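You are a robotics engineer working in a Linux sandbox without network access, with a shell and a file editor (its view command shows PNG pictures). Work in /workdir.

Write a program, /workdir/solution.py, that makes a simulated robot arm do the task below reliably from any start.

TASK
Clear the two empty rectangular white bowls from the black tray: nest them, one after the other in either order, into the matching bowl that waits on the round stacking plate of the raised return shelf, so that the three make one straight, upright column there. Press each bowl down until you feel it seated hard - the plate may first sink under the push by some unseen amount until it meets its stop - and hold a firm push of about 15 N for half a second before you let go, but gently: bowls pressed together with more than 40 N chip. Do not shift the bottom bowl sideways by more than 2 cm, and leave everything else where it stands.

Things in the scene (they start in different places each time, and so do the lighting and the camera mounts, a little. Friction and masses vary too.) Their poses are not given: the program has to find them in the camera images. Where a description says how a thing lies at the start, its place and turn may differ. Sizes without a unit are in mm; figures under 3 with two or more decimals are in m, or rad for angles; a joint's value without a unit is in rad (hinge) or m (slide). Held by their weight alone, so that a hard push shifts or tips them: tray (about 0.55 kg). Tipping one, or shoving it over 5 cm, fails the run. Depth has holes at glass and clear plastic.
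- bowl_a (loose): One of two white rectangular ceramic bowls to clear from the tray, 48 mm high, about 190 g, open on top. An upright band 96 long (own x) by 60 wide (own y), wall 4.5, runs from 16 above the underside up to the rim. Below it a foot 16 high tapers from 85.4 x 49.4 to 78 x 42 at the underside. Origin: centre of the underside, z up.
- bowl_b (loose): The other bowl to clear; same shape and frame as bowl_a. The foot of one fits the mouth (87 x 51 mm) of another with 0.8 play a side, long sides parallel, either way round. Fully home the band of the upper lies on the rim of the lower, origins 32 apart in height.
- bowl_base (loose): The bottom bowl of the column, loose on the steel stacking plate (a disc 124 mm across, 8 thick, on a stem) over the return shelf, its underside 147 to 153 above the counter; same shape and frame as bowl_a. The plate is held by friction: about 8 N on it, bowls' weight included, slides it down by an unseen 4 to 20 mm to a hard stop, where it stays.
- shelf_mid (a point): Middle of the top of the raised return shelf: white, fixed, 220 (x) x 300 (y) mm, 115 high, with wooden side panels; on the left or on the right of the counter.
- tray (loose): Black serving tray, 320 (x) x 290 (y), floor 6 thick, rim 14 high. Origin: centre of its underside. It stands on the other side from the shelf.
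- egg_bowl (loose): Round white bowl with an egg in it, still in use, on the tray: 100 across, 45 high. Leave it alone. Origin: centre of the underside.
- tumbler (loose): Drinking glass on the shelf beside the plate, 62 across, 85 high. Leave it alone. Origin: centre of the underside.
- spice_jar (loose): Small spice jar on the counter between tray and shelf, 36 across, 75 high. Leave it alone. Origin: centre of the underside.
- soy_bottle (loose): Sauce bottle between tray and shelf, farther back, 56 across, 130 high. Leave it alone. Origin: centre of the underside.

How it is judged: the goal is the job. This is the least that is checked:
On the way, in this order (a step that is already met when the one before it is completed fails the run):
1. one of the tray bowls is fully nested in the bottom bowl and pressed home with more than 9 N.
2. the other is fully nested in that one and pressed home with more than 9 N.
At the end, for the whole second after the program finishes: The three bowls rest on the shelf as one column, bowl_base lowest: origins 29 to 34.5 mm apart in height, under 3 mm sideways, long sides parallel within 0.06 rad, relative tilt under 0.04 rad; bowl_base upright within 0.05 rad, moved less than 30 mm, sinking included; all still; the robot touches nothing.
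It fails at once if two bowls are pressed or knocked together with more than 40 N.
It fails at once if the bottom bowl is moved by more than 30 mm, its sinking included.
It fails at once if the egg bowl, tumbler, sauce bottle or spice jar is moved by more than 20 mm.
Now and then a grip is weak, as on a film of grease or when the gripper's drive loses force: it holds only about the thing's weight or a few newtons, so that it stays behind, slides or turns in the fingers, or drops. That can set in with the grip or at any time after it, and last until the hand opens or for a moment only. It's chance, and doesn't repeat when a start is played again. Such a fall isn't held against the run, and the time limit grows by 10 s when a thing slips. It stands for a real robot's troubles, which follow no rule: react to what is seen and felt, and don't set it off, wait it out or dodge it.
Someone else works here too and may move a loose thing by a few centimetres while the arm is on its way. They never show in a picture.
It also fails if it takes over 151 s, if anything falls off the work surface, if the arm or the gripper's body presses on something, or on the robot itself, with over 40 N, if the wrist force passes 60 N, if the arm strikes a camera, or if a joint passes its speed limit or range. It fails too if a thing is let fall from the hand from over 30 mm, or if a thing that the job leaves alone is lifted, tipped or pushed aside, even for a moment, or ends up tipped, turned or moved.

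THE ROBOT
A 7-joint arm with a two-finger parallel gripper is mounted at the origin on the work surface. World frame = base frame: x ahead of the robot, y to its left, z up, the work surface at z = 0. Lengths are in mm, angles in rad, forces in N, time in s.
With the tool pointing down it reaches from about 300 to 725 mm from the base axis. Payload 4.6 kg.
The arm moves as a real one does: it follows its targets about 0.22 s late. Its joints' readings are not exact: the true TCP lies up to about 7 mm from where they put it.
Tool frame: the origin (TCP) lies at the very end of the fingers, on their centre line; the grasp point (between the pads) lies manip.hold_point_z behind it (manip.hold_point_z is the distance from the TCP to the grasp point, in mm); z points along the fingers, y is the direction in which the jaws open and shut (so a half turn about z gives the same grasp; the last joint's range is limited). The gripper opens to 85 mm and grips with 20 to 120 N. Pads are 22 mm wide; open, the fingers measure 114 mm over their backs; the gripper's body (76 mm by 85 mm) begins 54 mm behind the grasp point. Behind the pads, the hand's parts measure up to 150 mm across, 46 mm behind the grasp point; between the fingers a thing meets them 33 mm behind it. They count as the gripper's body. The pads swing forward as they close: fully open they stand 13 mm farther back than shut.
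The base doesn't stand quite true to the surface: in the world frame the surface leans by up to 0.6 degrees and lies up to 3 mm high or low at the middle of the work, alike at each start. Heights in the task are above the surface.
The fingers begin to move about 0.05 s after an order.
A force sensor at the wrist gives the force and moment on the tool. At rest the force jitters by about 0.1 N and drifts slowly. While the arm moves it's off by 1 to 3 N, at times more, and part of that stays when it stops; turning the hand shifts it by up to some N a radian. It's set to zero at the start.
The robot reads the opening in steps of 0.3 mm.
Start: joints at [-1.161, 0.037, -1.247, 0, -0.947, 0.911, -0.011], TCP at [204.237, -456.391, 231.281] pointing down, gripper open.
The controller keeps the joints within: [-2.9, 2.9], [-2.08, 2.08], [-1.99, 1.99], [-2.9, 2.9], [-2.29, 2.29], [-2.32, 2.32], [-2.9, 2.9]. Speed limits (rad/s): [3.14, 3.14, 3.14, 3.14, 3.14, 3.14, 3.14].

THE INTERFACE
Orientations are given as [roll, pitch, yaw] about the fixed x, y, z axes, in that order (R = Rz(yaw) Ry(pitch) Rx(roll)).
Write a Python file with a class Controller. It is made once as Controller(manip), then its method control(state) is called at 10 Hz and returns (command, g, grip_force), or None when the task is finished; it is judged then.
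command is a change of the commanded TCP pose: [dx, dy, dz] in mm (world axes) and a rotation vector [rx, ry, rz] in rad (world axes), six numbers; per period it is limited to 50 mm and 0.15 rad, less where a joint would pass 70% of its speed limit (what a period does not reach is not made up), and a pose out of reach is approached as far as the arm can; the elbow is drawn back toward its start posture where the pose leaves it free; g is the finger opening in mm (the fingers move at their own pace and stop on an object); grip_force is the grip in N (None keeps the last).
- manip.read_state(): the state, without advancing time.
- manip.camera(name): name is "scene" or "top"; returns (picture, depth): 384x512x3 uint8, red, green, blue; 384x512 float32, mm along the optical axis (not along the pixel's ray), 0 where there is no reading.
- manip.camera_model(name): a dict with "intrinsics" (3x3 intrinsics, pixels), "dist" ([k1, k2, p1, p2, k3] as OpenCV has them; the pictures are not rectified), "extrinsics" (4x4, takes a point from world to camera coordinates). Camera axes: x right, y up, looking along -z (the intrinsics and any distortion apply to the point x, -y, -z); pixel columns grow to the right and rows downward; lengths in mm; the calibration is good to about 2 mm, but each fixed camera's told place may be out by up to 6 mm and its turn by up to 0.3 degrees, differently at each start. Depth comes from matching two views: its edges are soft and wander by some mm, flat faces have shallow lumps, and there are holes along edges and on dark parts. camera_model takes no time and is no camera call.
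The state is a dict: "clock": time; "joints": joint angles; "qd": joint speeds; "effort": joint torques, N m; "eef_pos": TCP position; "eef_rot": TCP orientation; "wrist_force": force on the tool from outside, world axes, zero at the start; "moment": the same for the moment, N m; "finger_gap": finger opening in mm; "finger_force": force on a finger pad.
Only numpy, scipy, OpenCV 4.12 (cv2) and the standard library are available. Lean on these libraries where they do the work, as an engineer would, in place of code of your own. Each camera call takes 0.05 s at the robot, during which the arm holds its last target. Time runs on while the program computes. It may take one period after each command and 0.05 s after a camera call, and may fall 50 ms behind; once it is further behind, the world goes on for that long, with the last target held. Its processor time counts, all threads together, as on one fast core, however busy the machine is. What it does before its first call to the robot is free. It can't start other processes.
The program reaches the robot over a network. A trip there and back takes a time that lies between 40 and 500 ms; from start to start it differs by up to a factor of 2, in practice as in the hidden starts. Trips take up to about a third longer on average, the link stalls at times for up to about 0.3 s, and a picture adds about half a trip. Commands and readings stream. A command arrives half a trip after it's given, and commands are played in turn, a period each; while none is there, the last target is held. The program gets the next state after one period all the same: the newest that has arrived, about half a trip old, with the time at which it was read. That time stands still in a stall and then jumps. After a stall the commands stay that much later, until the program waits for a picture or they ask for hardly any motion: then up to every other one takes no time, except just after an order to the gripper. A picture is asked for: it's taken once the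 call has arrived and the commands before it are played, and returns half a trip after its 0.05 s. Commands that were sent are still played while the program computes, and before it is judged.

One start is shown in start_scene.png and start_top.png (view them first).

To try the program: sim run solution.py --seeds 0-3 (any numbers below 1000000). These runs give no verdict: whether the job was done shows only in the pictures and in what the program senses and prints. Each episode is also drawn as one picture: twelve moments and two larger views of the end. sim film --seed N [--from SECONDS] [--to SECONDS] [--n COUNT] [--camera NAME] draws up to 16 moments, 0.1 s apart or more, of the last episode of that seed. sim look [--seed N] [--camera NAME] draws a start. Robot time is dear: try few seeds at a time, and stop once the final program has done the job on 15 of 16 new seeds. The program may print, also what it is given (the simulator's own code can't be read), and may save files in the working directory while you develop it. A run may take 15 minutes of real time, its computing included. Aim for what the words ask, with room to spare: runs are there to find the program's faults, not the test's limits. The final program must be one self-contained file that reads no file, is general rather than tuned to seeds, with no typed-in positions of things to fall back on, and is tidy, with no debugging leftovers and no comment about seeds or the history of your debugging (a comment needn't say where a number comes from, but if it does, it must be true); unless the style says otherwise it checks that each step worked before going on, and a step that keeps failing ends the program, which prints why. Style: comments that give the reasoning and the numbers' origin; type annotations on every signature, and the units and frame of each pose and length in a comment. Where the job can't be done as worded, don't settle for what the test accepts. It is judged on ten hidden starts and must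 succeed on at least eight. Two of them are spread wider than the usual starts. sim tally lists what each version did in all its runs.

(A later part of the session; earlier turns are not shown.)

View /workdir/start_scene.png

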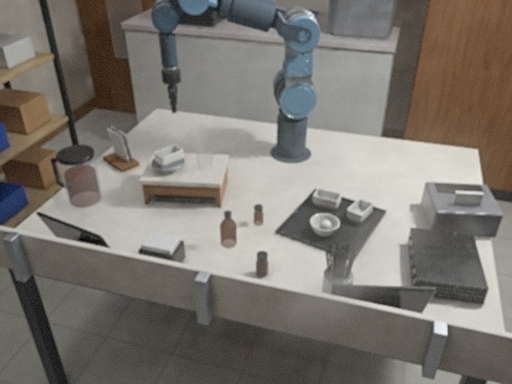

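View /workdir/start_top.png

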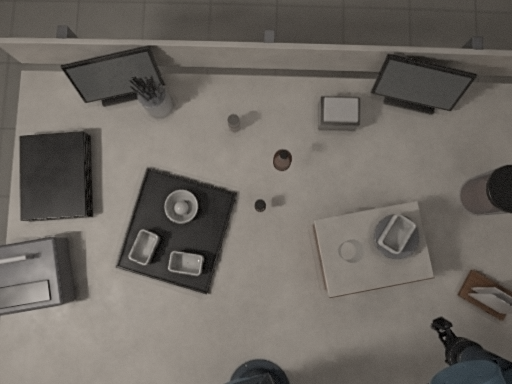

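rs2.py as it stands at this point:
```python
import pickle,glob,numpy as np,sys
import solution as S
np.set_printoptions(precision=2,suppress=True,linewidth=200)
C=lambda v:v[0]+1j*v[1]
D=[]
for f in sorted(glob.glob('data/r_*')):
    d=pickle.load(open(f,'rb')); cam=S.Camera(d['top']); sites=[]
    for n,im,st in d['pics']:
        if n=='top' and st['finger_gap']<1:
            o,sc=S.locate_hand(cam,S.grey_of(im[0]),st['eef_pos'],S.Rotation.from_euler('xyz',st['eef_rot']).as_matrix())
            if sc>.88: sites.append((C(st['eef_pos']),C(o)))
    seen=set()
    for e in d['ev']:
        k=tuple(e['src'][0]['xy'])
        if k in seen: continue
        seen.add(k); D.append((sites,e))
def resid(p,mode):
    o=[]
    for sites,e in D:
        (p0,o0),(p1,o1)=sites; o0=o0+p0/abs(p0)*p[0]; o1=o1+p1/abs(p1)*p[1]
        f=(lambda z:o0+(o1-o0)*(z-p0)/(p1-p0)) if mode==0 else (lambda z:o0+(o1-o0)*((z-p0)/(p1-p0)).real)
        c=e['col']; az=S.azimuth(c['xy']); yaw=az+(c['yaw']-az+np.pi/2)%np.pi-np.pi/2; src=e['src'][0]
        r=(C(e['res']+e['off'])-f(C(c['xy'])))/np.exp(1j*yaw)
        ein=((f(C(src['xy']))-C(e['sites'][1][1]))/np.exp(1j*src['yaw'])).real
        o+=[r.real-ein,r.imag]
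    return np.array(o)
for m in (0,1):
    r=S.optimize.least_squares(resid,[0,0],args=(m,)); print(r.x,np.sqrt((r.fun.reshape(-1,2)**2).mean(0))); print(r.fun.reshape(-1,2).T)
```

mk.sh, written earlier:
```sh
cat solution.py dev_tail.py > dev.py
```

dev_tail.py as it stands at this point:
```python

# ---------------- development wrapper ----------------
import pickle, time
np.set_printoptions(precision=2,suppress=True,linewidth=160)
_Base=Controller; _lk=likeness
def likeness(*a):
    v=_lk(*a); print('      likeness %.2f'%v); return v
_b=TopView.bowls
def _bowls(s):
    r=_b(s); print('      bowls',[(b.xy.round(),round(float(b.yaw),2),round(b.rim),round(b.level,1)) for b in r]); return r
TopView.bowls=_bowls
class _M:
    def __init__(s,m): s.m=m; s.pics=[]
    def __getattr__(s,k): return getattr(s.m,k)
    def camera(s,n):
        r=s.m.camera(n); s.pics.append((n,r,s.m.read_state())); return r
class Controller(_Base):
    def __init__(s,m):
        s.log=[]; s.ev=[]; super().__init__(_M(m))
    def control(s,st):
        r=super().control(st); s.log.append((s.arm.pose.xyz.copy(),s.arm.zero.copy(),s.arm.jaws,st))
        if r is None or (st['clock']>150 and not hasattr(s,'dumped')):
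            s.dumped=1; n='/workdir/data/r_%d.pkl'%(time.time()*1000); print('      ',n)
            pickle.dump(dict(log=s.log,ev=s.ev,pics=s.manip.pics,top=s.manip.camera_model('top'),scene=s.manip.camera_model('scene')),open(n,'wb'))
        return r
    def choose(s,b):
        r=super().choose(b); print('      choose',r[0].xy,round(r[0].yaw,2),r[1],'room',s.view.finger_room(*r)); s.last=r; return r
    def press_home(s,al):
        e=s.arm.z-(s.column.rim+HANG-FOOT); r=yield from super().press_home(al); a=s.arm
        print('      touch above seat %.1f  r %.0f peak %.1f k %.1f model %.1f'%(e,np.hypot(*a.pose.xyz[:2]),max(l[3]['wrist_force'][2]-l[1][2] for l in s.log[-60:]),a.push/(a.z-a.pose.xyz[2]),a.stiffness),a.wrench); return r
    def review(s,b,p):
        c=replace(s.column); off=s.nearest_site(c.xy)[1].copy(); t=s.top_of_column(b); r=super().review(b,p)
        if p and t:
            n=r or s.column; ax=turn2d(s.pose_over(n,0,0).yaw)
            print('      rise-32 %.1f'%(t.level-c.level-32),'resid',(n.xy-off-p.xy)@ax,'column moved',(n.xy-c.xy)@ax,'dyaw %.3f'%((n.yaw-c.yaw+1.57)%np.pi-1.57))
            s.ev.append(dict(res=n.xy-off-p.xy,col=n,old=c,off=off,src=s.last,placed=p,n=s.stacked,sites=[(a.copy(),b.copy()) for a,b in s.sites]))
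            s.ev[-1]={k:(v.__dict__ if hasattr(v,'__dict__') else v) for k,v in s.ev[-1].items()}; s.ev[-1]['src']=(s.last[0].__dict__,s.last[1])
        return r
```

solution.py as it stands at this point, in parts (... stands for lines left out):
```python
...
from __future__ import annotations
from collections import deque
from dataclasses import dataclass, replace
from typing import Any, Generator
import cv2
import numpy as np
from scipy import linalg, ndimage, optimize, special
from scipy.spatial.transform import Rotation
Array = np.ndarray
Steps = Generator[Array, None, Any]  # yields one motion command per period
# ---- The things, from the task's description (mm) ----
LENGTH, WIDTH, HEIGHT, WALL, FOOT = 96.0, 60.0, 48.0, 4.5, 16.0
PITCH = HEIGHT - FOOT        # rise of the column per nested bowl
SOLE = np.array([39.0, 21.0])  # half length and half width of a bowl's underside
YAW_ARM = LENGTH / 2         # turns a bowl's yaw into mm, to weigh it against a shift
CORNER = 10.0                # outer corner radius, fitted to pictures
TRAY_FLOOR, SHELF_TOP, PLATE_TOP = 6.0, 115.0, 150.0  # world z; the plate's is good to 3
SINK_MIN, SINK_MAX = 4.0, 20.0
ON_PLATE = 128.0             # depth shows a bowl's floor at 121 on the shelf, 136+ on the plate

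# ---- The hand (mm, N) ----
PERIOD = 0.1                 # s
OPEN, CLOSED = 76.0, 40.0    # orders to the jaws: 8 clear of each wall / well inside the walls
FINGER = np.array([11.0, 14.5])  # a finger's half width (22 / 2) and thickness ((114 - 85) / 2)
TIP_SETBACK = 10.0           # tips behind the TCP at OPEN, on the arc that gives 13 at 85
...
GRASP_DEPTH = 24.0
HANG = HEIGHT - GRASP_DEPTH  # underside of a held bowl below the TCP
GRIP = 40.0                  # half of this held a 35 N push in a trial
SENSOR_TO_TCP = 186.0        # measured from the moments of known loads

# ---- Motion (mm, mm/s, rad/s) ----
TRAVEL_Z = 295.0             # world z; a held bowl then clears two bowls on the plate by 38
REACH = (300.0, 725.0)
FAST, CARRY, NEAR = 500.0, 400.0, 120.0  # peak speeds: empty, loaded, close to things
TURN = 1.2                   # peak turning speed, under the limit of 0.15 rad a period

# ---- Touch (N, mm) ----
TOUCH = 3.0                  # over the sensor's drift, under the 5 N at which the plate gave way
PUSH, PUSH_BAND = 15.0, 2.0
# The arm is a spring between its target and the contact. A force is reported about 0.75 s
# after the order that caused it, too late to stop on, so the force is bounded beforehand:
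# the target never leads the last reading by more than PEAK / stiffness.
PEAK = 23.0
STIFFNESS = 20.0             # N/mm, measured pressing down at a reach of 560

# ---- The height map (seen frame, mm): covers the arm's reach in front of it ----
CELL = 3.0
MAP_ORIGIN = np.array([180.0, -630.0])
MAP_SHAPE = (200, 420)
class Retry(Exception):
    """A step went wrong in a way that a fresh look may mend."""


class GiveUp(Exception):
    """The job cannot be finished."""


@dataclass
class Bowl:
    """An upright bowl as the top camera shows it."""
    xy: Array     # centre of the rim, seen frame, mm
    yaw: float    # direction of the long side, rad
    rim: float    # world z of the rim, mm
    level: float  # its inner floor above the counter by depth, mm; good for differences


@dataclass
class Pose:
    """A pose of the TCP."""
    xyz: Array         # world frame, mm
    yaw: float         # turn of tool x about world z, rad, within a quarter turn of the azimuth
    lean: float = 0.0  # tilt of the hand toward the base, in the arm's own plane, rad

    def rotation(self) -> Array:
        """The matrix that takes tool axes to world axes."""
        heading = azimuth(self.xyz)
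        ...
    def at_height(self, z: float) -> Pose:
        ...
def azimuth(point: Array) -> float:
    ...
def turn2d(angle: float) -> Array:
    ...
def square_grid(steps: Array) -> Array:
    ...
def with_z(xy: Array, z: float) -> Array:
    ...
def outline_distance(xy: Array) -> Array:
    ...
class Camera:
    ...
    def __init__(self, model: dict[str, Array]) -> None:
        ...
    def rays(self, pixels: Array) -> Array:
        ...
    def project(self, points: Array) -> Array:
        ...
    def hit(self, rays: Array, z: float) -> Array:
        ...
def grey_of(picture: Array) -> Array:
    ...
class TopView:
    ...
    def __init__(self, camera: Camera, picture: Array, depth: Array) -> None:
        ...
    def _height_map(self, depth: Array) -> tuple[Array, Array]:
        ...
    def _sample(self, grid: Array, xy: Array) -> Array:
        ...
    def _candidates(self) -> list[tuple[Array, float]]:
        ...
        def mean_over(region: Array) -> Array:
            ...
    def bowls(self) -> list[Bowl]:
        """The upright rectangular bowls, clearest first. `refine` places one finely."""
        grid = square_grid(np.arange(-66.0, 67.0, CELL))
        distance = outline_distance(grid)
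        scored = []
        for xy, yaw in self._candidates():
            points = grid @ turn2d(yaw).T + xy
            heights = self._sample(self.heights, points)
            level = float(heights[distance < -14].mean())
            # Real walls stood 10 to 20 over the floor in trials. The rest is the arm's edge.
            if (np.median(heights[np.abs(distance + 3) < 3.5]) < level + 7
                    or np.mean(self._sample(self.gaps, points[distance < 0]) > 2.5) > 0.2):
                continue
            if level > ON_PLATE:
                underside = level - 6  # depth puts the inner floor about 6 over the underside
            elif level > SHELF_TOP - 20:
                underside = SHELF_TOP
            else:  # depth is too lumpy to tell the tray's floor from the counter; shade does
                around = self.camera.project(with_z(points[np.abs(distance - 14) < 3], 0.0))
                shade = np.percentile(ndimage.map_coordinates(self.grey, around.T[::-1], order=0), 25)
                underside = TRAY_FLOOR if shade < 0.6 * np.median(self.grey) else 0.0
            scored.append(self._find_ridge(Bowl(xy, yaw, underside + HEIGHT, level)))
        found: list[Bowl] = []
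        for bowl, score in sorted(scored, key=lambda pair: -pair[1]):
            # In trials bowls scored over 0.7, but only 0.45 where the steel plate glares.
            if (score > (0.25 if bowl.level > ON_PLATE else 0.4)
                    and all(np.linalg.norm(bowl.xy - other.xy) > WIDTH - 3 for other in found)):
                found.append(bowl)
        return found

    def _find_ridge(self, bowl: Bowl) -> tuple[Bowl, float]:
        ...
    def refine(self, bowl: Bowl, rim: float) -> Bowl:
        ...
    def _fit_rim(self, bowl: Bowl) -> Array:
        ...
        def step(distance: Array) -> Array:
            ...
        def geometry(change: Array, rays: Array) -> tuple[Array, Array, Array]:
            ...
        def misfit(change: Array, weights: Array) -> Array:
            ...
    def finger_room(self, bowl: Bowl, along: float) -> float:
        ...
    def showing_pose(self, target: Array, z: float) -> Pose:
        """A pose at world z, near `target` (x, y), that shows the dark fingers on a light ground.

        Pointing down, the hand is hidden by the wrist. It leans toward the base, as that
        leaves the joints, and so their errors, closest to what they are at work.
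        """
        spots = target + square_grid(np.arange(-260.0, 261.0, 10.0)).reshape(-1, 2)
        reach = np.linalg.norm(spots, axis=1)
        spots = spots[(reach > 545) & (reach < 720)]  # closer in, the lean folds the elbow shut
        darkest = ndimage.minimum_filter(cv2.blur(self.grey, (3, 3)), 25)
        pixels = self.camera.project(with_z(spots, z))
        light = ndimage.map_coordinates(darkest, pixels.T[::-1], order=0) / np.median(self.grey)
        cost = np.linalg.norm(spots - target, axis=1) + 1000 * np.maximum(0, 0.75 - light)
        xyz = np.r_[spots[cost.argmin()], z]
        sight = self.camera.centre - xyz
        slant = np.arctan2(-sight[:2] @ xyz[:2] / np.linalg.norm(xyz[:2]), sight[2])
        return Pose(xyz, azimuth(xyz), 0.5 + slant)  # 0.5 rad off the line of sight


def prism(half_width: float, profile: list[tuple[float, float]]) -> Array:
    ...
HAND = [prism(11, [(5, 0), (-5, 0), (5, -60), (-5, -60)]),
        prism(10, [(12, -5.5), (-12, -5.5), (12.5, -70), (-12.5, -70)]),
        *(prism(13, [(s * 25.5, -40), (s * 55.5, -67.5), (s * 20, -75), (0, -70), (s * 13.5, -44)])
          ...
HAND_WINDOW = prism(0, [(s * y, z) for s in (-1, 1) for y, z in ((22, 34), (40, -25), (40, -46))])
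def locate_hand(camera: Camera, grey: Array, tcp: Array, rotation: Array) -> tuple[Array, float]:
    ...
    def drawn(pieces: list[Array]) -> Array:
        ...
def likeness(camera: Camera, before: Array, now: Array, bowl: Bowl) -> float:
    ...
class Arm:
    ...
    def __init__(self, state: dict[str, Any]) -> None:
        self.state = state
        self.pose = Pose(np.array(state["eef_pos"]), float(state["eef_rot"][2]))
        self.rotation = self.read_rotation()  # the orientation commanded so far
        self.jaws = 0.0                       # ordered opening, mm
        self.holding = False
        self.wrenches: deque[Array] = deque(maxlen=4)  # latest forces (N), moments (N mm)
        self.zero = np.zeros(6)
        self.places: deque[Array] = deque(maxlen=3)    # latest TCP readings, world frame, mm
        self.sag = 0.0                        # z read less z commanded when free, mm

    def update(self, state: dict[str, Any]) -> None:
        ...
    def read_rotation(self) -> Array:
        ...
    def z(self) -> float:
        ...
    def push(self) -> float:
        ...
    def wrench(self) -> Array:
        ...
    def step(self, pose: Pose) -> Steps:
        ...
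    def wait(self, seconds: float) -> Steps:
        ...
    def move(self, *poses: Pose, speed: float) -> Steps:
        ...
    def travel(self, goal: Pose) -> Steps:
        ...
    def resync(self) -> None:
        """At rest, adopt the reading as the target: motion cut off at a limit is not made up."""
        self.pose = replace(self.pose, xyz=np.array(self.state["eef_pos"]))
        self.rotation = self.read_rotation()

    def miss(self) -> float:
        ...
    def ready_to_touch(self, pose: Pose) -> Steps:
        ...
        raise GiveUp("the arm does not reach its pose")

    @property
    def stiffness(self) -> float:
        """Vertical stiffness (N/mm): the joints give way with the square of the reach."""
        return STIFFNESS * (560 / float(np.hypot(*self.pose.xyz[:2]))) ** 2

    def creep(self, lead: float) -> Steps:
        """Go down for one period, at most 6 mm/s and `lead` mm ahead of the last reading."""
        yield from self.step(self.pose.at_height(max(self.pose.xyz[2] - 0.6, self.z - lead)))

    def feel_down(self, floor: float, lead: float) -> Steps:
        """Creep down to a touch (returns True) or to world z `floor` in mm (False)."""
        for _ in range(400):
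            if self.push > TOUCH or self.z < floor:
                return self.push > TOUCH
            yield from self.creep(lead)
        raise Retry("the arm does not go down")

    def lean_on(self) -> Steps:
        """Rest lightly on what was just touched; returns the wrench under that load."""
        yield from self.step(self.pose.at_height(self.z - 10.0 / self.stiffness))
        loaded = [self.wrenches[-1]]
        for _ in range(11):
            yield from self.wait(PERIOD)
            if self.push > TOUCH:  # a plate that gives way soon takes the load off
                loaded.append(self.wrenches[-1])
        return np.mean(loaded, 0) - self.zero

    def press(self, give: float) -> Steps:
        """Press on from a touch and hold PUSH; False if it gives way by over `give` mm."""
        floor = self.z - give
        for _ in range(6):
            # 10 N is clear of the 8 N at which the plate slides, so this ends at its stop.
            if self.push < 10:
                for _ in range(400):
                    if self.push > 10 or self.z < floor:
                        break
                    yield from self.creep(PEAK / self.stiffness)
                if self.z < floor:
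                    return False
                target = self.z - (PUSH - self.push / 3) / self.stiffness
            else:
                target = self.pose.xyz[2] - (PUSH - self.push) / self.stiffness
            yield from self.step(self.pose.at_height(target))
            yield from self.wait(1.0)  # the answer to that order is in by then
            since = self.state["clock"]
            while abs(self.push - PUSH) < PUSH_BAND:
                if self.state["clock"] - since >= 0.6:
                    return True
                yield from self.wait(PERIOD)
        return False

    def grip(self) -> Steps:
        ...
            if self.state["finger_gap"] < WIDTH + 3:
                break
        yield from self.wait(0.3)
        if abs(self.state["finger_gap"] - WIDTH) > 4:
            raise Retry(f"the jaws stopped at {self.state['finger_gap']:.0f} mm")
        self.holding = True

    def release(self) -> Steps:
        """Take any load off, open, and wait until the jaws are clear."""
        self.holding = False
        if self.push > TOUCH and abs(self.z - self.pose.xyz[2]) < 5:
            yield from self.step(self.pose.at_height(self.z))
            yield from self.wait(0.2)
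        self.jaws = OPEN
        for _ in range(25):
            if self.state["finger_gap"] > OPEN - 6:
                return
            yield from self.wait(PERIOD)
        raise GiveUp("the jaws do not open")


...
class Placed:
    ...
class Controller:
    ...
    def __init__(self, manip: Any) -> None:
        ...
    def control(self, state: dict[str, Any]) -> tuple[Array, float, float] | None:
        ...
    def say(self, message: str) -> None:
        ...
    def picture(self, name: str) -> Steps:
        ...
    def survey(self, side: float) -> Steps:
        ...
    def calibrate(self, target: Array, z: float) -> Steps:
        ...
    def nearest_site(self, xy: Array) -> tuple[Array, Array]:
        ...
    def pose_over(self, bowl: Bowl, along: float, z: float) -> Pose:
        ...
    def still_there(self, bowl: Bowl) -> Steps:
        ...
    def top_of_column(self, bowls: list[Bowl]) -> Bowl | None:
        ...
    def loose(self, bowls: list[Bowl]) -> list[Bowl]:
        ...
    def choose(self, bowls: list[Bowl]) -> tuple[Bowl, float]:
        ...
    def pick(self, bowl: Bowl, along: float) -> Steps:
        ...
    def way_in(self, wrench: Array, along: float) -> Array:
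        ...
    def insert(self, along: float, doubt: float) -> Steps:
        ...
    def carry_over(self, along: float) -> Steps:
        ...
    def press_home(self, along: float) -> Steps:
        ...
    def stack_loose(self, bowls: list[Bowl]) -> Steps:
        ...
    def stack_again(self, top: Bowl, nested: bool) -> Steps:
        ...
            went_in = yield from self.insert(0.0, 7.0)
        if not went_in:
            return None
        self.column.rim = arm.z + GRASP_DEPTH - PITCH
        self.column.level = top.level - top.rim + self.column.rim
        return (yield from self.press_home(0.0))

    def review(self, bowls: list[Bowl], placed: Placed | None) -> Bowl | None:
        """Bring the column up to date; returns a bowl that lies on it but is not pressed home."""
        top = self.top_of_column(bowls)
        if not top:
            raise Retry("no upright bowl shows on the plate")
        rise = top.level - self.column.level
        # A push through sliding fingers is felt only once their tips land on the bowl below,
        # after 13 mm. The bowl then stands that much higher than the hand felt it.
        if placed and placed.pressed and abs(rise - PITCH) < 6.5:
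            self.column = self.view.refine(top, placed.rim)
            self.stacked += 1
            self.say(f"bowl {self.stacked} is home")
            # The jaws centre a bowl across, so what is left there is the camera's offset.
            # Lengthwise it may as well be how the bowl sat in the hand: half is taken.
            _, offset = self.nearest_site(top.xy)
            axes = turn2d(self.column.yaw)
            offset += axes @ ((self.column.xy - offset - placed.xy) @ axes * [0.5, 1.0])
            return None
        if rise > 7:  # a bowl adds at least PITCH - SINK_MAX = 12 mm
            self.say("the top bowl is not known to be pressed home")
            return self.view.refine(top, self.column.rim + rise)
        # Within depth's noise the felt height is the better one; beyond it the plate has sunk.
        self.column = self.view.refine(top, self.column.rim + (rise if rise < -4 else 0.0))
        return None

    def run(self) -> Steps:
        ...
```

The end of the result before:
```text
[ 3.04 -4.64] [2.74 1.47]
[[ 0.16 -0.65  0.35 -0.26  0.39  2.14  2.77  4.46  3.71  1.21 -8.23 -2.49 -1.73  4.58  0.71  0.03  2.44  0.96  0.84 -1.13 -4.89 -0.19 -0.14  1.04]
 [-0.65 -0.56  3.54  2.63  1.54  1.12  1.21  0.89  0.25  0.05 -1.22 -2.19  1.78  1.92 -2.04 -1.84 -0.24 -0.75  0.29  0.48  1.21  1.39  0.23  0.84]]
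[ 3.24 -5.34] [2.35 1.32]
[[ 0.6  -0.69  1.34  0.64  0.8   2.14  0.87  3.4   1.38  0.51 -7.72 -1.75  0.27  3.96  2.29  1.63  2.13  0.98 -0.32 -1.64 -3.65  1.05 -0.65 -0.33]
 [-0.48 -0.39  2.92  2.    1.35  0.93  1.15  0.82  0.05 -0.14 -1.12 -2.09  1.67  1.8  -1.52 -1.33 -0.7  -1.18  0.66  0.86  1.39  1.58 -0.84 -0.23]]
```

```bash
cd /workdir; sed -i 's/r.real-ein/r.real+ein/' rs2.py; python3 rs2.py
```

```text
[2.28 1.57] [1.04 1.12]
[[-0.07 -0.28  0.41  1.5   1.28  1.57  0.46  1.5   0.72  1.1  -2.54 -2.18  0.04  0.51 -0.16  0.56  0.36 -0.38 -0.95 -0.09 -1.   -0.4   0.87  0.27]
 [ 0.17  0.26  2.34  1.43  1.9   1.48  1.43  1.15  0.56  0.36 -0.92 -1.85  1.49  1.64 -0.91 -0.73  0.07 -0.4  -0.44 -0.25  0.46  0.65  0.4   1.01]]
[2.49 1.9 ] [1.12 1.1 ]
[[ 0.05  0.23  0.76  2.11  1.19  1.42  1.01  1.64  0.21 -0.61 -2.47 -2.03  0.61  1.71  0.22  0.81  0.08 -0.5   0.16  0.02 -1.33 -0.98  0.16  0.43]
 [ 0.16  0.24  2.22  1.31  1.88  1.47  1.37  1.08 -0.04 -0.23 -0.92 -1.86  1.68  1.82 -0.89 -0.71 -0.11 -0.59 -0.16  0.04  0.57  0.76 -0.07  0.54]]
```

```bash
cd /workdir; python3 - <<'E'
s=open('solution.py').read()
def rep(a,b,n=1):
    global s
    assert s.count(a)==n,(a,s.count(a)); s=s.replace(a,b)
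def between(a,b,new):
    global s
    i=s.index(a); j=s.index(b,i) if b else len(s); s=s[:i]+new+s[j:]
rep("cv2.blur(self.grey, (3, 3)), 25)","cv2.blur(self.grey, (3, 3)), 31)")
rep("SINK_MIN, SINK_MAX =","WEIGHT = 1.9                 # of a bowl, N\nSINK_MIN, SINK_MAX =")
rep('''        self.rotation = self.read_rotation()

    def miss''','''        self.rotation, self.sag = self.read_rotation(), 0.0

    def miss''')
between("    def creep(self","    def lean_on",'''    def creep(self, lead: float) -> Steps:
        """Go down for one period, at most 6 mm/s and `lead` mm ahead of the last reading."""
        z = self.pose.xyz[2]
        yield from self.step(self.pose.at_height(float(np.clip(self.z - lead, z - 0.6, z))))

    def feel_down(self, floor: float, lead: float, force: float) -> Steps:
        """Creep down until `force` (N) is felt (returns True) or to world z `floor` (False)."""
        for _ in range(500):
            if self.push > force or self.z < floor:
                return self.z >= floor
            yield from self.creep(lead)
        raise GiveUp("the arm does not go down")

''')
between("    def press(self","    def release",'''    def press(self, floor: float) -> Steps:
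        """Press down and hold PUSH; returns False if it gives way down to world z `floor`."""
        for _ in range(8):
            # 10 N is clear of the 8 N at which the plate slides, so this ends at its stop.
            if self.push < 10:
                if not (yield from self.feel_down(floor, PEAK / self.stiffness, 10.0)):
                    return False
                # The orders under way will add force; draw back to the lead that PUSH needs.
                target = self.z - 0.75 * PUSH / self.stiffness
            else:
                target = self.pose.xyz[2] - (PUSH - self.push) / self.stiffness
            yield from self.step(self.pose.at_height(target))
            yield from self.wait(1.0)  # the answer to that order is in by then
            since = self.state["clock"]
            while abs(self.push - PUSH) < PUSH_BAND:
                if self.state["clock"] - since >= HOLD:
                    return self.z >= floor
                yield from self.wait(PERIOD)
        return False

    def grip(self) -> Steps:
        """Close on a bowl; check that the jaws stop at its width and squeeze as ordered."""
        for _ in range(3):
            self.jaws = CLOSED
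            for _ in range(25):
                yield from self.wait(PERIOD)
                if self.state["finger_gap"] < WIDTH + 3:
                    break
            yield from self.wait(0.3)
            if abs(self.state["finger_gap"] - WIDTH) > 4:
                raise Retry(f"the jaws stopped at {self.state['finger_gap']:.0f} mm")
            if self.state["finger_force"] > 0.7 * GRIP:
                self.holding = True
                return
            yield from self.release()
        raise Retry("the jaws do not squeeze")

    def grip_in_place(self, pose: Pose) -> Steps:
        """Grip a bowl that rests in the column. `push` then counts its weight as well."""
        yield from self.ready_to_touch(pose)
        self.zero[2] -= WEIGHT
        yield from self.grip()

''')
rep("PUSH, PUSH_BAND = 15.0, 2.0\n","PUSH, PUSH_BAND = 15.0, 2.0\nHOLD = 0.6                   # s; the half second asked for, and one reading more\n")
rep('''        if self.push > TOUCH and abs(self.z - self.pose.xyz[2]) < 5:
            yield from self.step(self.pose.at_height(self.z))
            yield from self.wait(0.2)
''','''        if self.push > TOUCH and self.miss() < 5:
            yield from self.step(self.pose.at_height(self.z))
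            yield from self.wait(0.2)
''')
between("@dataclass\nclass Placed","",'''class HandEye:
    """The top camera's offset (seen less world x, y; mm) over the counter.

    A camera that is told a little off in place, height and turn shifts, scales and turns
    the plan. With points as complex numbers that is a straight line, fixed by two samples.
    """

    def __init__(self) -> None:
        self.samples: list[tuple[complex, complex]] = []  # world place and the offset there

    def add(self, xy: Array, offset: Array) -> None:
        """Take in the offset measured on the leaning hand at world x, y."""
        place = complex(*xy)
        # Against 24 bowls set down, the leaning hand showed 2 mm too near the base.
        self.samples.append((place, complex(*offset) + 2.0 * place / abs(place)))

    def offset(self, xy: Array) -> Array:
        """The offset at seen x, y."""
        (a, at_a), (b, at_b) = self.samples
        # The added 80 mm keeps two samples that lie close together from giving a wild slope.
        slope = (at_b - at_a) * np.conj(b - a) / (abs(b - a) ** 2 + 80.0 ** 2)
        value = (at_a + at_b) / 2 + slope * (complex(*xy) - (a + b) / 2)
        return np.array([value.real, value.imag])


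@dataclass
class Placed:
    """What the hand felt of a bowl that it seated and let go."""
    xy: Array      # where it held the bowl's centre, world frame, mm
    rim: float     # world z of the bowl's rim, mm
    pressed: bool  # whether the full push was reached and held


class Controller:
    """Runs the job as a generator that yields one command per period."""

    def __init__(self, manip: Any) -> None:
        self.manip = manip
        self.top_camera = Camera(manip.camera_model("top"))
        self.scene_camera = Camera(manip.camera_model("scene"))
        self.arm = Arm(manip.read_state())
        self.hand_eye = HandEye()
        self.trim = np.zeros(2)   # further offset at the column, learnt from the first bowl, mm
        self.view: TopView        # the last survey
        self.scene: Array         # the scene camera's grey picture at that survey
        self.column: Bowl         # the uppermost bowl known to be home
        self.placed: Placed | None = None  # a bowl seated on that one but not counted yet
        self.stacked = 0          # bowls counted as home
        self.sunk = False         # whether the plate may have used up some of its travel
        self.alarms: list[Array] = []  # seen x, y (mm) of bowls that seemed to have moved
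        self.job = self.run()

    def control(self, state: dict[str, Any]) -> tuple[Array, float, float] | None:
        """One period: the motion command (mm, rad; world axes), the opening (mm), the grip (N)."""
        self.arm.update(state)
        try:
            return next(self.job), self.arm.jaws, GRIP
        except GiveUp as reason:
            self.say(f"giving up: {reason}")
        except StopIteration:
            self.say("done: three bowls stand in one column")
        return None

    def say(self, message: str) -> None:
        """Print a line with the robot's time."""
        print(f"{self.arm.state['clock']:6.1f} s  {message}")

    # ---- Looking ----

    def picture(self, name: str) -> Steps:
        """Let the arm come to rest (it lags by 0.22 s); returns a picture and its depth."""
        yield from self.arm.wait(0.4)
        images = self.manip.camera(name)
        self.arm.update(self.manip.read_state())
        if self.arm.miss() > 0.8 and np.abs(self.arm.state["qd"]).max() < 0.02:
            self.arm.resync()
        return images

    def look(self) -> Steps:
        """Take both cameras' pictures from where the arm is; returns the bowls in sight."""
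        top = yield from self.picture("top")
        self.scene = grey_of(self.manip.camera("scene")[0])
        self.view = TopView(self.top_camera, *top)
        return self.view.bowls()

    def survey(self) -> Steps:
        """Swing the arm out of the cameras' way and look; returns the bowls in sight."""
        heading = azimuth(self.arm.pose.xyz)
        # To the nearer side. If it is there already, that look was no use: try the other.
        heading = np.copysign(PARK_BEARING, heading * (PARK_BEARING - 0.02 - abs(heading)))
        yield from self.arm.travel(Pose(np.r_[PARK_REACH * turn2d(heading)[:, 0], TRAVEL_Z], heading))
        return (yield from self.look())

    def calibrate(self, target: Array, z: float) -> Steps:
        """Measure the top camera's offset near `target` (seen x, y), the TCP at world z (mm)."""
        for higher in (0.0, 20.0, 40.0):  # another height brings another background
            yield from self.arm.travel(self.view.showing_pose(target, z + higher))
            picture, _ = yield from self.picture("top")
            tcp = np.array(self.arm.state["eef_pos"])
            offset, score = locate_hand(self.top_camera, grey_of(picture), tcp,
                                        self.arm.read_rotation())
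            self.say(f"camera offset {offset.round(1)} mm, match {score:.2f}")
            if score > 0.85:  # on a light ground the match was 0.93 to 0.99 in trials
                self.hand_eye.add(tcp[:2], offset)
                return
        raise GiveUp("the fingers cannot be made out in the top camera")

    def pose_over(self, bowl: Bowl, along: float, z: float) -> Pose:
        """The hand at world z (mm) over a bowl, jaws across it, `along` mm out in tool x."""
        xy = bowl.xy - self.hand_eye.offset(bowl.xy) - (self.trim if bowl.on_plate else 0.0)
        heading = azimuth(xy)
        yaw = heading + (bowl.yaw - heading + np.pi / 2) % np.pi - np.pi / 2
        return Pose(np.r_[xy + along * turn2d(yaw)[:, 0], z], yaw)

    def still_there(self, bowl: Bowl) -> Steps:
        """Whether a bowl is where it was surveyed. From above, the arm now hides it."""
        picture, _ = yield from self.picture("scene")
        alike = likeness(self.scene_camera, self.scene, grey_of(picture), bowl)
        # In trials, unmoved bowls gave over 0.85 on the tray and, white on white in the hand's
        # shadow, over 0.68 on the plate. Pictures shifted by 20 mm gave under 0.67 and 0.45.
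        if alike > (0.55 if bowl.on_plate else 0.76):
            return True
        # A second alarm at one place is a shadow: a survey has found the bowl there since.
        if any(np.linalg.norm(bowl.xy - xy) < 4 for xy in self.alarms):
            return True
        self.alarms.append(bowl.xy)
        return False

    def top_of_column(self, bowls: list[Bowl]) -> Bowl | None:
        """The bowl that shows on the plate, which is 124 mm across."""
        return next((bowl for bowl in bowls if bowl.on_plate
                     and np.linalg.norm(bowl.xy - self.column.xy) < 62), None)

    def loose(self, bowls: list[Bowl]) -> list[Bowl]:
        """The clearest of the bowls off the plate, no more than are still to be stacked."""
        return [bowl for bowl in bowls if not bowl.on_plate][:2 - self.stacked]

    # ---- Handling ----

    def choose(self, bowls: list[Bowl]) -> tuple[Bowl, float]:
        """The loose bowl with most room for the fingers, and where in tool x (mm) to grip it."""
        options = []
        for rough in self.loose(bowls):
            if REACH[0] - 20 < np.linalg.norm(rough.xy) < REACH[1] + 20:  # seen may be 20 out
                bowl = self.view.refine(rough, rough.rim)
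                bowl.yaw = self.pose_over(bowl, 0.0, 0.0).yaw  # so that bowl x is tool x
                for along in (0.0, -8.0, 8.0, -16.0, 16.0):
                    room = self.view.finger_room(bowl, along)
                    # Off the middle, a weak grip lets the bowl turn: only for want of room.
                    options.append((min(room, 4.0) + 0.01 * room - 0.15 * abs(along), bowl, along))
        if not options:
            raise Retry("no loose bowl stands upright within reach")
        _, bowl, along = max(options, key=lambda option: option[0])
        return bowl, along

    def pick(self, bowl: Bowl, along: float) -> Steps:
        """Grip a bowl across its band, `along` mm out in tool x."""
        arm = self.arm
        grasp = self.pose_over(bowl, along, bowl.rim - GRASP_DEPTH)
        arm.jaws = OPEN
        yield from arm.travel(grasp.at_height(bowl.rim + 50))
        if not (yield from self.still_there(bowl)):
            raise Retry("the bowl seems to have been moved")
        # The tips creep past the height of the rims, where they could land on one (the egg
        # bowl's is 3 lower). Only the wrist's 60 N is at stake here, so the lead is longer,
        # and a touch must show above the 3 N by which motion upsets the sensor.
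        arm.zero = arm.wrenches[-1].copy()
        tips_at_rim = bowl.rim - TIP_SETBACK
        yield from arm.move(grasp.at_height(tips_at_rim + 2), speed=NEAR)
        if (yield from arm.feel_down(tips_at_rim - 3.5, 1.8 * PEAK / arm.stiffness, 2 * TOUCH)):
            raise Retry("a finger landed on something")
        yield from arm.move(grasp, speed=NEAR)
        yield from arm.wait(0.3)
        yield from arm.grip()

    def carry_over(self, along: float) -> Steps:
        """Bring the held bowl over the column, and see that the column has stayed put."""
        for _ in range(3):
            # High enough for a bowl that has slid down in the fingers to clear the rim.
            yield from self.arm.travel(
                self.pose_over(self.column, along, self.column.rim + HANG + 40))
            if (yield from self.still_there(self.column)):
                return
            self.say("the column seems to have been moved")
            top = self.top_of_column((yield from self.survey()))
            if top:
                self.column = self.view.refine(top, self.column.rim)
        raise GiveUp("the column does not stay put")

    @property
    def seat(self) -> float:
        """World z (mm) of the TCP when the held bowl is home in the column."""
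        return self.column.rim + HANG - FOOT

    def lower_column(self, sink: float) -> None:
        """Note that the plate went down by `sink` mm. After the first bowl it is at its stop."""
        if self.stacked == 0:
            self.sunk = True
            self.column.rim -= sink
            self.column.level -= sink

    def way_in(self, wrench: Array, along: float) -> Array:
        """From the wrench of a foot that is caught, the shift (world x, y; mm) that frees it."""
        force, moment = np.split(wrench, 2)
        sideways = np.linalg.norm(force[:2])
        if sideways > 0.5 * force[2]:  # on the taper, which pushes toward the middle
            return 2.5 * force[:2] / sideways
        # On the rim: the foot bears with the edge that overhangs the mouth. Solve
        # moment = lever x force for the lever's x, y, its depth being that of the underside.
        lever = (np.array([-moment[1], moment[0]]) - (SENSOR_TO_TCP + HANG) * force[:2]) / force[2]
        axes = turn2d(self.arm.pose.yaw)
        edge = (lever @ axes + [along, 0.0]) / SOLE  # +-1 at the underside's edges
        way = -np.sign(edge) * (np.abs(edge) >= min(0.7, 0.8 * np.abs(edge).max()))
        # A foot on the rim is at least 4.5 mm off, so this step cannot overshoot.
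        return axes @ (4.5 * way / np.linalg.norm(way))

    def insert(self, along: float, doubt: float) -> Steps:
        """Feel the held bowl into the column, whose height is good to `doubt` mm.

        Returns whether the foot went in, so that the bowl can be pressed.
        """
        arm = self.arm
        pose = self.pose_over(self.column, along, self.seat + FOOT + doubt)
        # Few tries: a bowl that has slid down in the fingers also stops early, but inside
        # the mouth, and each shift then drags the column along.
        for last in (False, False, False, True):
            yield from arm.ready_to_touch(pose)
            # A plate that has not sunk yet gives way for at least SINK_MIN, which allows haste.
            lead = PEAK / arm.stiffness + (0.0 if self.sunk else SINK_MIN / 2)
            if not (yield from arm.feel_down(self.seat - doubt - 2, lead, TOUCH)):
                # The grip is too weak for the touch to be felt. Pressing deals with that only
                # once the plate is at its stop; before that, it takes a look.
                return self.stacked > 0
            touched, force = arm.z, arm.wrenches[-1][:3] - arm.zero[:3]
            # The rim stops the foot 16 above its seat; the taper pushes it sideways.
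            if touched - self.seat < FOOT / 2 + 1 and np.linalg.norm(force[:2]) < 0.6 * force[2]:
                return True
            self.say(f"the foot is caught {touched - self.seat:.1f} mm above its seat")
            shift = self.way_in((yield from arm.lean_on()), along)
            self.lower_column(touched - arm.z)
            if not last:
                yield from arm.move(arm.pose.at_height(arm.z + 2), speed=NEAR)
                pose = replace(arm.pose, xyz=arm.pose.xyz + np.r_[shift, 0.0])
        return False

    def press_home(self, along: float) -> Steps:
        """Press the held bowl, whose foot is in the mouth, home, and note what was felt."""
        arm, touched = self.arm, self.arm.z
        if self.stacked == 0:
            # The plate sinking and the fingers sliding feel alike; `review` tells them apart.
            pressed = yield from arm.press(touched - SINK_MAX - 3)
            self.lower_column(touched - arm.z)
        else:
            # The plate is at its stop, so going below the seat means that the fingers slide.
            for last in (False, False, True):
                pressed = yield from arm.press(self.seat - 4)
                if pressed or last:
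                    break
                self.say("the fingers slide on the bowl; gripping anew")
                yield from arm.release()
                yield from arm.grip_in_place(arm.pose.at_height(self.seat))
        self.say(f"push {arm.push:.1f} N after giving way by {touched - arm.z:.1f} mm")
        xy = arm.state["eef_pos"][:2] - along * turn2d(arm.pose.yaw)[:, 0]
        self.placed = Placed(xy, arm.z + GRASP_DEPTH, pressed)

    def stack_loose(self, bowls: list[Bowl]) -> Steps:
        """Take one of the loose bowls to the column and press it home."""
        bowl, along = self.choose(bowls)
        yield from self.pick(bowl, along)
        yield from self.carry_over(along)
        # The plate's height is told to 3 mm and the arm adds its own error; later it is felt.
        if (yield from self.insert(along, 3.0 if self.stacked else 7.0)):
            yield from self.press_home(along)

    def stack_again(self, top: Bowl) -> Steps:
        """Grip a bowl that lies on the column, seat it if it is perched, and press it home."""
        arm = self.arm
        above_seat = top.level - self.column.level - PITCH
        # A perched bowl, with one edge on the rim, stands at least FOOT / 2 too high. For
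        # the first bowl that means nothing after a press, as the plate's sinking is unknown.
        if above_seat < FOOT / 3 or (self.placed and self.stacked == 0):
            self.lower_column(-above_seat)
            self.column.xy, self.column.yaw = top.xy, top.yaw
            yield from arm.travel(self.pose_over(top, 0.0, top.rim + 10))
            yield from arm.grip_in_place(arm.pose.at_height(self.seat))
        else:
            self.sunk, self.placed = True, None
            yield from self.pick(top, 0.0)
            yield from arm.move(arm.pose.at_height(self.seat + FOOT + 7), speed=NEAR)
            if not (yield from self.insert(0.0, 7.0)):
                return
        yield from self.press_home(0.0)

    def review(self, bowls: list[Bowl]) -> Bowl | None:
        """Bring the column up to date; returns a bowl that lies on it but is not pressed home."""
        top, placed = self.top_of_column(bowls), self.placed
        if not top:
            raise Retry("no upright bowl shows on the plate")
        rise = top.level - self.column.level  # within 3 mm of the felt rise in trials
        # A push through sliding fingers is felt only once their tips land on the bowl below,
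        # after 13 mm. The bowl then stands that much higher than the hand felt it.
        if placed and placed.pressed and abs(rise - PITCH) < 5.5:
            # The felt height is the finer one, unless the bowl had slid down in the hand.
            rim = self.column.rim + PITCH
            self.column = self.view.refine(top, float(np.clip(placed.rim, rim - 7, rim + 5)))
            self.stacked, self.placed = self.stacked + 1, None
            self.say(f"bowl {self.stacked} is home")
            # The jaws centre a bowl across, so what is left there is the camera's offset.
            # Lengthwise it may as well be how the bowl sat in the hand: half is taken.
            left = self.pose_over(self.column, 0.0, 0.0).xyz[:2] - placed.xy
            axes = turn2d(self.column.yaw)
            self.trim += axes @ (left @ axes * [0.5, 1.0])
            return None
        if rise > 7:  # a bowl adds at least PITCH - SINK_MAX = 12 mm
            self.say("the top bowl is not known to be pressed home")
            return self.view.refine(top, self.column.rim + rise)
        self.placed = None
        if rise < -2.5:  # something fell on the plate and pushed it down
            self.lower_column(-rise)
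        self.column = self.view.refine(top, self.column.rim)
        return None

    def begin(self) -> Steps:
        """Find the three bowls and calibrate near the shelf and near the tray; returns them."""
        for attempt in range(3):
            bowls = yield from (self.survey() if attempt else self.look())
            base = [bowl for bowl in bowls if abs(bowl.rim - PLATE_TOP - HEIGHT) < 15]
            if base and self.loose(bowls):
                break
        else:
            raise GiveUp("the bowls cannot be found")
        self.column = self.view.refine(base[0], PLATE_TOP + HEIGHT)
        # 55 mm clears the base bowl and the glass; 170 mm the sauce bottle near the tray.
        yield from self.calibrate(self.column.xy, self.column.rim + 55)
        yield from self.calibrate(np.mean([bowl.xy for bowl in self.loose(bowls)], 0), 170.0)
        return bowls

    def run(self) -> Steps:
        """The whole job: act, let go, look, until two bowls are counted as home."""
        bowls = yield from self.begin()
        tries = 0
        while tries < 6:
            try:
                unpressed = None
                if bowls is None:
                    bowls, stacked = (yield from self.survey()), self.stacked
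                    unpressed = self.review(bowls)
                    if self.stacked == 2:
                        return
                    if self.stacked > stacked:
                        tries = 0
                yield from self.stack_again(unpressed) if unpressed else self.stack_loose(bowls)
            except Retry as reason:
                self.say(str(reason))
            yield from self.arm.release()
            bowls, tries = None, tries + 1
        yield from self.arm.move(self.arm.pose.at_height(TRAVEL_Z), speed=NEAR)
        raise GiveUp("six tries in a row did not get a bowl home")
''')
rep('''good for differences
''','''good for differences

    @property
    def on_plate(self) -> bool:
        """Whether it stands higher than it could on the shelf."""
        return self.level > ON_PLATE
''')
rep("0.25 if bowl.level > ON_PLATE else","0.25 if bowl.on_plate else")
rep("REACH = (300.0, 725.0)\n","REACH = (300.0, 725.0)\nPARK_REACH, PARK_BEARING = 500.0, 1.15  # mm, rad: those of the start posture, which hides nothing\n")
open('solution.py','w').write(s)
s=open('dev_tail.py').read()
s=s[:s.index("    def review")]+'''    def review(s,b):
        p=s.placed; c=replace(s.column); tr=s.trim.copy(); t=s.top_of_column(b); r=super().review(b)
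        if t and (p or r):
            n=r or s.column; ax=turn2d(s.pose_over(n,0,0).yaw)
            print('      rise-32 %.1f'%(t.level-c.level-32),'resid',(n.xy-s.hand_eye.offset(n.xy)-tr-p.xy)@ax if p else None,'column moved',(n.xy-c.xy)@ax,'dyaw %.3f'%((n.yaw-c.yaw+1.57)%np.pi-1.57))
        return r
'''
s=s.replace("k %.1f model %.1f","model %.1f").replace("a.push/(a.z-a.pose.xyz[2]),","").replace("st['clock']>150","st['clock']>200")
s=s.replace("print('      bowls',[(b.xy.round(),","print('      bowls',[(*map(int,b.xy),")
open('dev_tail.py','w').write(s)
E
sh mk.sh; sim run dev.py --seeds 12-19 | grep -v -e drawn -e printed
```

```text
seed 12: ran (80.11 s, 1.43 s of it while the program computed)
  peaks (forces smoothed over 0.04 s; joint_speed as a share of its limit): {'wrist_N': 18.08, 'joint_speed': 0.53}
          bowls [(537, 199, 0.35, 54, 9.1), (657, 254, 2.14, 54, 13.5), (656, -188, 0.5, 202, 159.7)]
       5.8 s  camera offset [-7.9  7.3] mm, match 0.97
      10.1 s  camera offset [-4.9 -1.8] mm, match 0.98
          choose [536.67 200.23] 0.36 0.0 room 12.0
          likeness 0.99
          likeness 0.94
      37.3 s  push 14.6 N after giving way by 13.2 mm
          touch above seat 2.5  r 690 peak 19.9 model 13.2 [  -0.95   -2.27   15.08 -839.34  231.13    4.16]
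          bowls [(657, 254, 2.14, 54, 12.6), (658, -190, 0.52, 219, 176.7)]
      42.0 s  bowl 1 is home
          rise-32 -1.8 resid [ 0.84 -1.25] column moved [ 0.89 -1.58] dyaw 0.012
          choose [657.2  256.15] -0.99 0.0 room 12.0
          likeness 0.99
          likeness 0.92
      72.7 s  push 14.8 N after giving way by 0.3 mm
          touch above seat 0.1  r 691 peak 16.3 model 13.1 [  -0.84   -2.17   14.6  -823.78  138.25  -38.25]
          bowls [(659, -190, 0.5, 251, 208.9)]
      77.5 s  bowl 2 is home
          rise-32 0.1 resid [ 0.36 -0.01] column moved [ 0.62 -0.61] dyaw -0.002
      77.5 s  done: three bowls stand in one column
           /workdir/data/r_1799219819786.pkl
seed 13: ran (82.36 s, 1.56 s of it while the program computed)
  peaks (forces smoothed over 0.04 s; joint_speed as a share of its limit): {'wrist_N': 19.73, 'joint_speed': 0.45}
          bowls [(479, 312, 1.87, 54, 13.4), (658, 262, 2.87, 54, 14.2), (678, -206, 0.77, 199, 156.9)]
       6.2 s  camera offset [-3.1  4.2] mm, match 0.97
      10.3 s  camera offset [-1.7 -1.7] mm, match 0.97
          choose [478.54 312.34] 1.86 0.0 room 12.0
          likeness 0.98
          likeness 0.96
      37.8 s  push 13.4 N after giving way by 10.7 mm
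          touch above seat 4.2  r 713 peak 21.6 model 12.3 [  -0.9    -1.29   13.56 -397.92   11.11    1.74]
          bowls [(657, 262, 2.87, 54, 13.5), (681, -207, 0.77, 220, 178.3)]
      43.1 s  bowl 1 is home
          rise-32 0.0 resid [ 1.77 -0.58] column moved [ 1.65 -0.84] dyaw 0.005
          choose [657.84 261.59] -0.27 0.0 room 12.0
          likeness 0.96
          likeness 0.94
      74.5 s  push 14.3 N after giving way by 0.4 mm
          touch above seat 0.0  r 714 peak 16.9 model 12.3 [   0.48   -1.28   14.12 -823.03  -39.9     2.96]
          bowls [(683, -207, 0.8, 251, 208.6)]
      79.6 s  bowl 2 is home
          rise-32 -1.6 resid [ 0.25 -0.16] column moved [ 0.38 -0.76] dyaw 0.003
      79.6 s  done: three bowls stand in one column
           /workdir/data/r_1799219820876.pkl
seed 14: ran (73.93 s, 1.22 s of it while the program computed)
  peaks (forces smoothed over 0.04 s; joint_speed as a share of its limit): {'wrist_N': 20.76, 'joint_speed': 0.42}
          bowls [(559, 148, 0.82, 54, 11.7), (419, 62, 2.77, 54, 12.8), (526, -309, 0.52, 197, 155.3)]
       5.1 s  camera offset [-7.4  9.7] mm, match 0.97
       8.6 s  camera offset [-10.5   6.3] mm, match 0.97
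          choose [558.61 148.15] 0.8 0.0 room 12.0
          likeness 0.98
          likeness 0.92
      35.7 s  push 14.0 N after giving way by 10.5 mm
          touch above seat -0.3  r 618 peak 20.1 model 16.4 [  -0.45   -0.93   14.08 -507.51  121.18   26.56]
          bowls [(419, 62, 2.77, 54, 10.8), (527, -310, 0.52, 219, 177.1)]
      40.1 s  bowl 1 is home
          rise-32 0.2 resid [ 0.52 -0.65] column moved [ 0.54 -0.95] dyaw 0.012
          choose [418.01  63.06] -0.38 0.0 room 12.0
          likeness 0.99
          likeness 0.89
      67.2 s  push 16.1 N after giving way by 0.4 mm
          touch above seat 0.8  r 618 peak 16.3 model 16.4 [  -1.42   -2.22   16.14 -939.91  441.02    4.23]
          bowls [(528, -311, 0.52, 250, 208.3)]
      71.5 s  bowl 2 is home
          rise-32 -0.8 resid [1.   0.23] column moved [ 1.15 -0.55] dyaw 0.002
      71.5 s  done: three bowls stand in one column
           /workdir/data/r_1799219802858.pkl
seed 15: ran (90.12 s, 1.09 s of it while the program computed)
  peaks (forces smoothed over 0.04 s; joint_speed as a share of its limit): {'wrist_N': 20.15, 'joint_speed': 0.32}
          bowls [(435, -81, 2.62, 54, 12.7), (438, -203, 0.47, 54, 12.9), (586, 390, 0.85, 202, 160.1)]
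       7.7 s  camera offset [-8.4  0.1] mm, match 0.98
      11.9 s  camera offset [-7.2  7.7] mm, match 0.89
          choose [434.66 -79.6 ] -0.53 0.0 room 12.0
          likeness 0.98
          likeness 0.96
      45.2 s  push 13.8 N after giving way by 19.0 mm
          touch above seat 2.1  r 710 peak 22.1 model 12.4 [  -0.06   -1.47   14.31 -673.85   31.68  -15.72]
          bowls [(438, -203, 0.47, 54, 13.7), (589, 391, 0.82, 215, 172.7)]
      49.6 s  bowl 1 is home
          rise-32 -0.4 resid [ 1.52 -1.56] column moved [ 1.7 -1.5] dyaw -0.002
          choose [ 437.33 -202.85] 0.47 0.0 room 12.0
          likeness 0.99
          likeness 0.92
      83.1 s  push 15.1 N after giving way by 0.2 mm
          touch above seat -0.2  r 711 peak 18.2 model 12.4 [ -0.93   0.3   15.06 422.27 468.59  22.13]
          bowls [(588, 390, 0.85, 247, 205.3)]
      87.3 s  bowl 2 is home
          rise-32 0.6 resid [-0.4   0.19] column moved [0.18 0.63] dyaw 0.013
      87.3 s  done: three bowls stand in one column
           /workdir/data/r_1799219863331.pkl
seed 16: ran (76.84 s, 1.51 s of it while the program computed)
  peaks (forces smoothed over 0.04 s; joint_speed as a share of its limit): {'wrist_N': 22.34, 'joint_speed': 0.42}
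          bowls [(521, 176, 0.95, 54, 14.0), (408, 163, 1.8, 54, 15.5), (636, -301, 0.22, 199, 157.1)]
       5.8 s  camera offset [-10.3   0. ] mm, match 0.94
       9.8 s  camera offset [-9.4 -8.2] mm, match 0.98
          choose [521.22 178.03] 0.94 0.0 room 12.0
          likeness 0.98
          likeness 0.80
      35.5 s  push 15.6 N after giving way by 8.7 mm
          touch above seat 3.8  r 711 peak 21.4 model 12.4 [  0.6    0.45  15.77 -88.44 -96.01  32.45]
          bowls [(408, 162, 1.8, 54, 13.5), (638, -303, 0.22, 224, 181.7)]
      39.8 s  bowl 1 is home
          rise-32 1.2 resid [ 1.54 -1.54] column moved [ 1.44 -1.74] dyaw 0.010
          choose [408.11 164.49] 1.8 0.0 room 12.0
          likeness 1.00
          likeness 0.78
      70.0 s  push 15.1 N after giving way by 0.1 mm
          touch above seat 0.4  r 712 peak 18.8 model 12.4 [  -2.15   -0.78   14.32 -269.46  157.39  -10.95]
          bowls [(638, -304, 0.23, 257, 215.5)]
      74.2 s  bowl 2 is home
          rise-32 1.8 resid [ 0.71 -0.33] column moved [ 0.77 -0.54] dyaw 0.013
      74.2 s  done: three bowls stand in one column
           /workdir/data/r_1799220018949.pkl
seed 17: ran (74.41 s, 1.12 s of it while the program computed)
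  peaks (forces smoothed over 0.04 s; joint_speed as a share of its limit): {'wrist_N': 18.24, 'joint_speed': 0.38}
          bowls [(568, 167, 1.57, 198, 156.4), (430, -286, 2.82, 54, 13.3), (563, -251, 2.37, 54, 14.2)]
       6.5 s  camera offset [-13.2   3.1] mm, match 0.96
      10.5 s  camera offset [-12.   12.5] mm, match 0.97
          choose [ 430.75 -287.86] -0.32 0.0 room 12.0
          likeness 0.99
          likeness 0.95
      37.4 s  push 15.9 N after giving way by 9.6 mm
          touch above seat -0.2  r 603 peak 20.2 model 17.2 [  -0.02    0.43   15.99 -332.31   45.33  -13.12]
          bowls [(563, -251, 2.37, 54, 13.9), (569, 168, 1.57, 221, 178.9)]
      41.4 s  bowl 1 is home
          rise-32 0.0 resid [ 0.82 -0.66] column moved [ 0.7  -0.83] dyaw 0.008
          choose [ 563.86 -253.03] -0.77 0.0 room 12.0
          likeness 0.98
          likeness 0.88
      68.2 s  push 15.7 N after giving way by 0.6 mm
          touch above seat 4.1  r 603 peak 15.3 model 17.2 [  -0.14   -0.71   15.28 -614.12 -214.45  -20.  ]
          bowls [(570, 169, 1.57, 254, 212.2)]
      72.2 s  bowl 2 is home
          rise-32 1.3 resid [ 0.17 -0.07] column moved [ 0.14 -0.57] dyaw 0.001
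      72.2 s  done: three bowls stand in one column
           /workdir/data/r_1799220014912.pkl
seed 18: ran (85.08 s, 2.04 s of it while the program computed)
  peaks (forces smoothed over 0.04 s; joint_speed as a share of its limit): {'wrist_N': 19.8, 'joint_speed': 0.43}
          bowls [(545, -128, 0.12, 201, 158.7), (574, 174, 0.42, 54, 14.1), (468, 93, 0.22, 54, 11.7)]
       5.7 s  camera offset [-5.8  6. ] mm, match 0.96
       9.5 s  camera offset [-4.9 -2.4] mm, match 0.97
          choose [575.23 174.37] 0.4 0.0 room 12.0
          likeness 0.69
      13.2 s  the bowl seems to have been moved
          bowls [(543, -128, 0.15, 201, 159.5), (469, 92, 0.25, 54, 13.3), (575, 174, 0.4, 54, 14.3)]
          choose [468.61  92.58] 0.23 0.0 room 12.0
          likeness 0.94
          likeness 0.81
      45.7 s  push 16.3 N after giving way by 9.0 mm
          touch above seat 2.9  r 565 peak 20.6 model 19.7 [  -2.34   -2.02   16.08 -709.44  496.15   -8.99]
          bowls [(545, -127, 0.15, 223, 181.2), (573, 174, 0.4, 54, 12.7)]
      49.8 s  bowl 1 is home
          rise-32 -1.3 resid [-0.18  1.14] column moved [-0.06  0.84] dyaw 0.003
          choose [575.29 174.47] 0.39 0.0 room 12.0
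          likeness 0.72
          likeness 0.85
      78.6 s  push 15.7 N after giving way by 0.1 mm
          touch above seat -0.4  r 565 peak 15.5 model 19.7 [  -2.94   -0.29   15.38 -373.44  726.36  -15.18]
          bowls [(544, -128, 0.17, 256, 214.4)]
      82.6 s  bowl 2 is home
          rise-32 1.2 resid [-0.61 -0.32] column moved [-0.19 -0.73] dyaw 0.013
      82.6 s  done: three bowls stand in one column
           /workdir/data/r_1799220042311.pkl
seed 19: ran (104.67 s, 2.9 s of it while the program computed)
  peaks (forces smoothed over 0.04 s; joint_speed as a share of its limit): {'wrist_N': 18.29, 'joint_speed': 0.4}
          bowls [(512, 251, 1.17, 54, 15.1), (570, -141, 2.49, 197, 155.3), (388, 342, 2.99, 54, 14.4)]
       6.4 s  camera offset [-1.6 10.1] mm, match 0.93
      10.8 s  camera offset [-3.2 -1.2] mm, match 0.98
          choose [512.33 252.67] 1.17 0.0 room 12.0
          likeness 0.99
          likeness 0.93
      42.4 s  push 14.1 N after giving way by 9.6 mm
          touch above seat 1.4  r 590 peak 20.2 model 18.0 [  -0.53    1.95   14.35  500.98 -267.61   24.62]
          bowls [(388, 342, 2.99, 54, 13.4), (572, -142, 2.49, 220, 178.3)]
      46.9 s  bowl 1 is home
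          rise-32 0.6 resid [ 1.61 -0.23] column moved [ 1.85 -0.25] dyaw 0.000
          choose [388.12 344.4 ] -0.16 0.0 room -1.5
          likeness 0.98
          likeness 0.90
      80.1 s  push 16.4 N after giving way by 0.1 mm
          touch above seat 0.4  r 591 peak 16.8 model 18.0 [  -2.91   -0.05   16.66 -449.56  828.23  -26.43]
          bowls []
      84.5 s  no upright bowl shows on the plate
          bowls []
      90.4 s  no upright bowl shows on the plate
          bowls []
      96.2 s  no upright bowl shows on the plate
          bowls [(573, -143, 2.52, 251, 209.3)]
     102.0 s  bowl 2 is home
          rise-32 -0.9 resid [0.77 0.18] column moved [1.26 0.13] dyaw 0.006
     102.0 s  done: three bowls stand in one column
           /workdir/data/r_1799220172473.pkl
8 run
```

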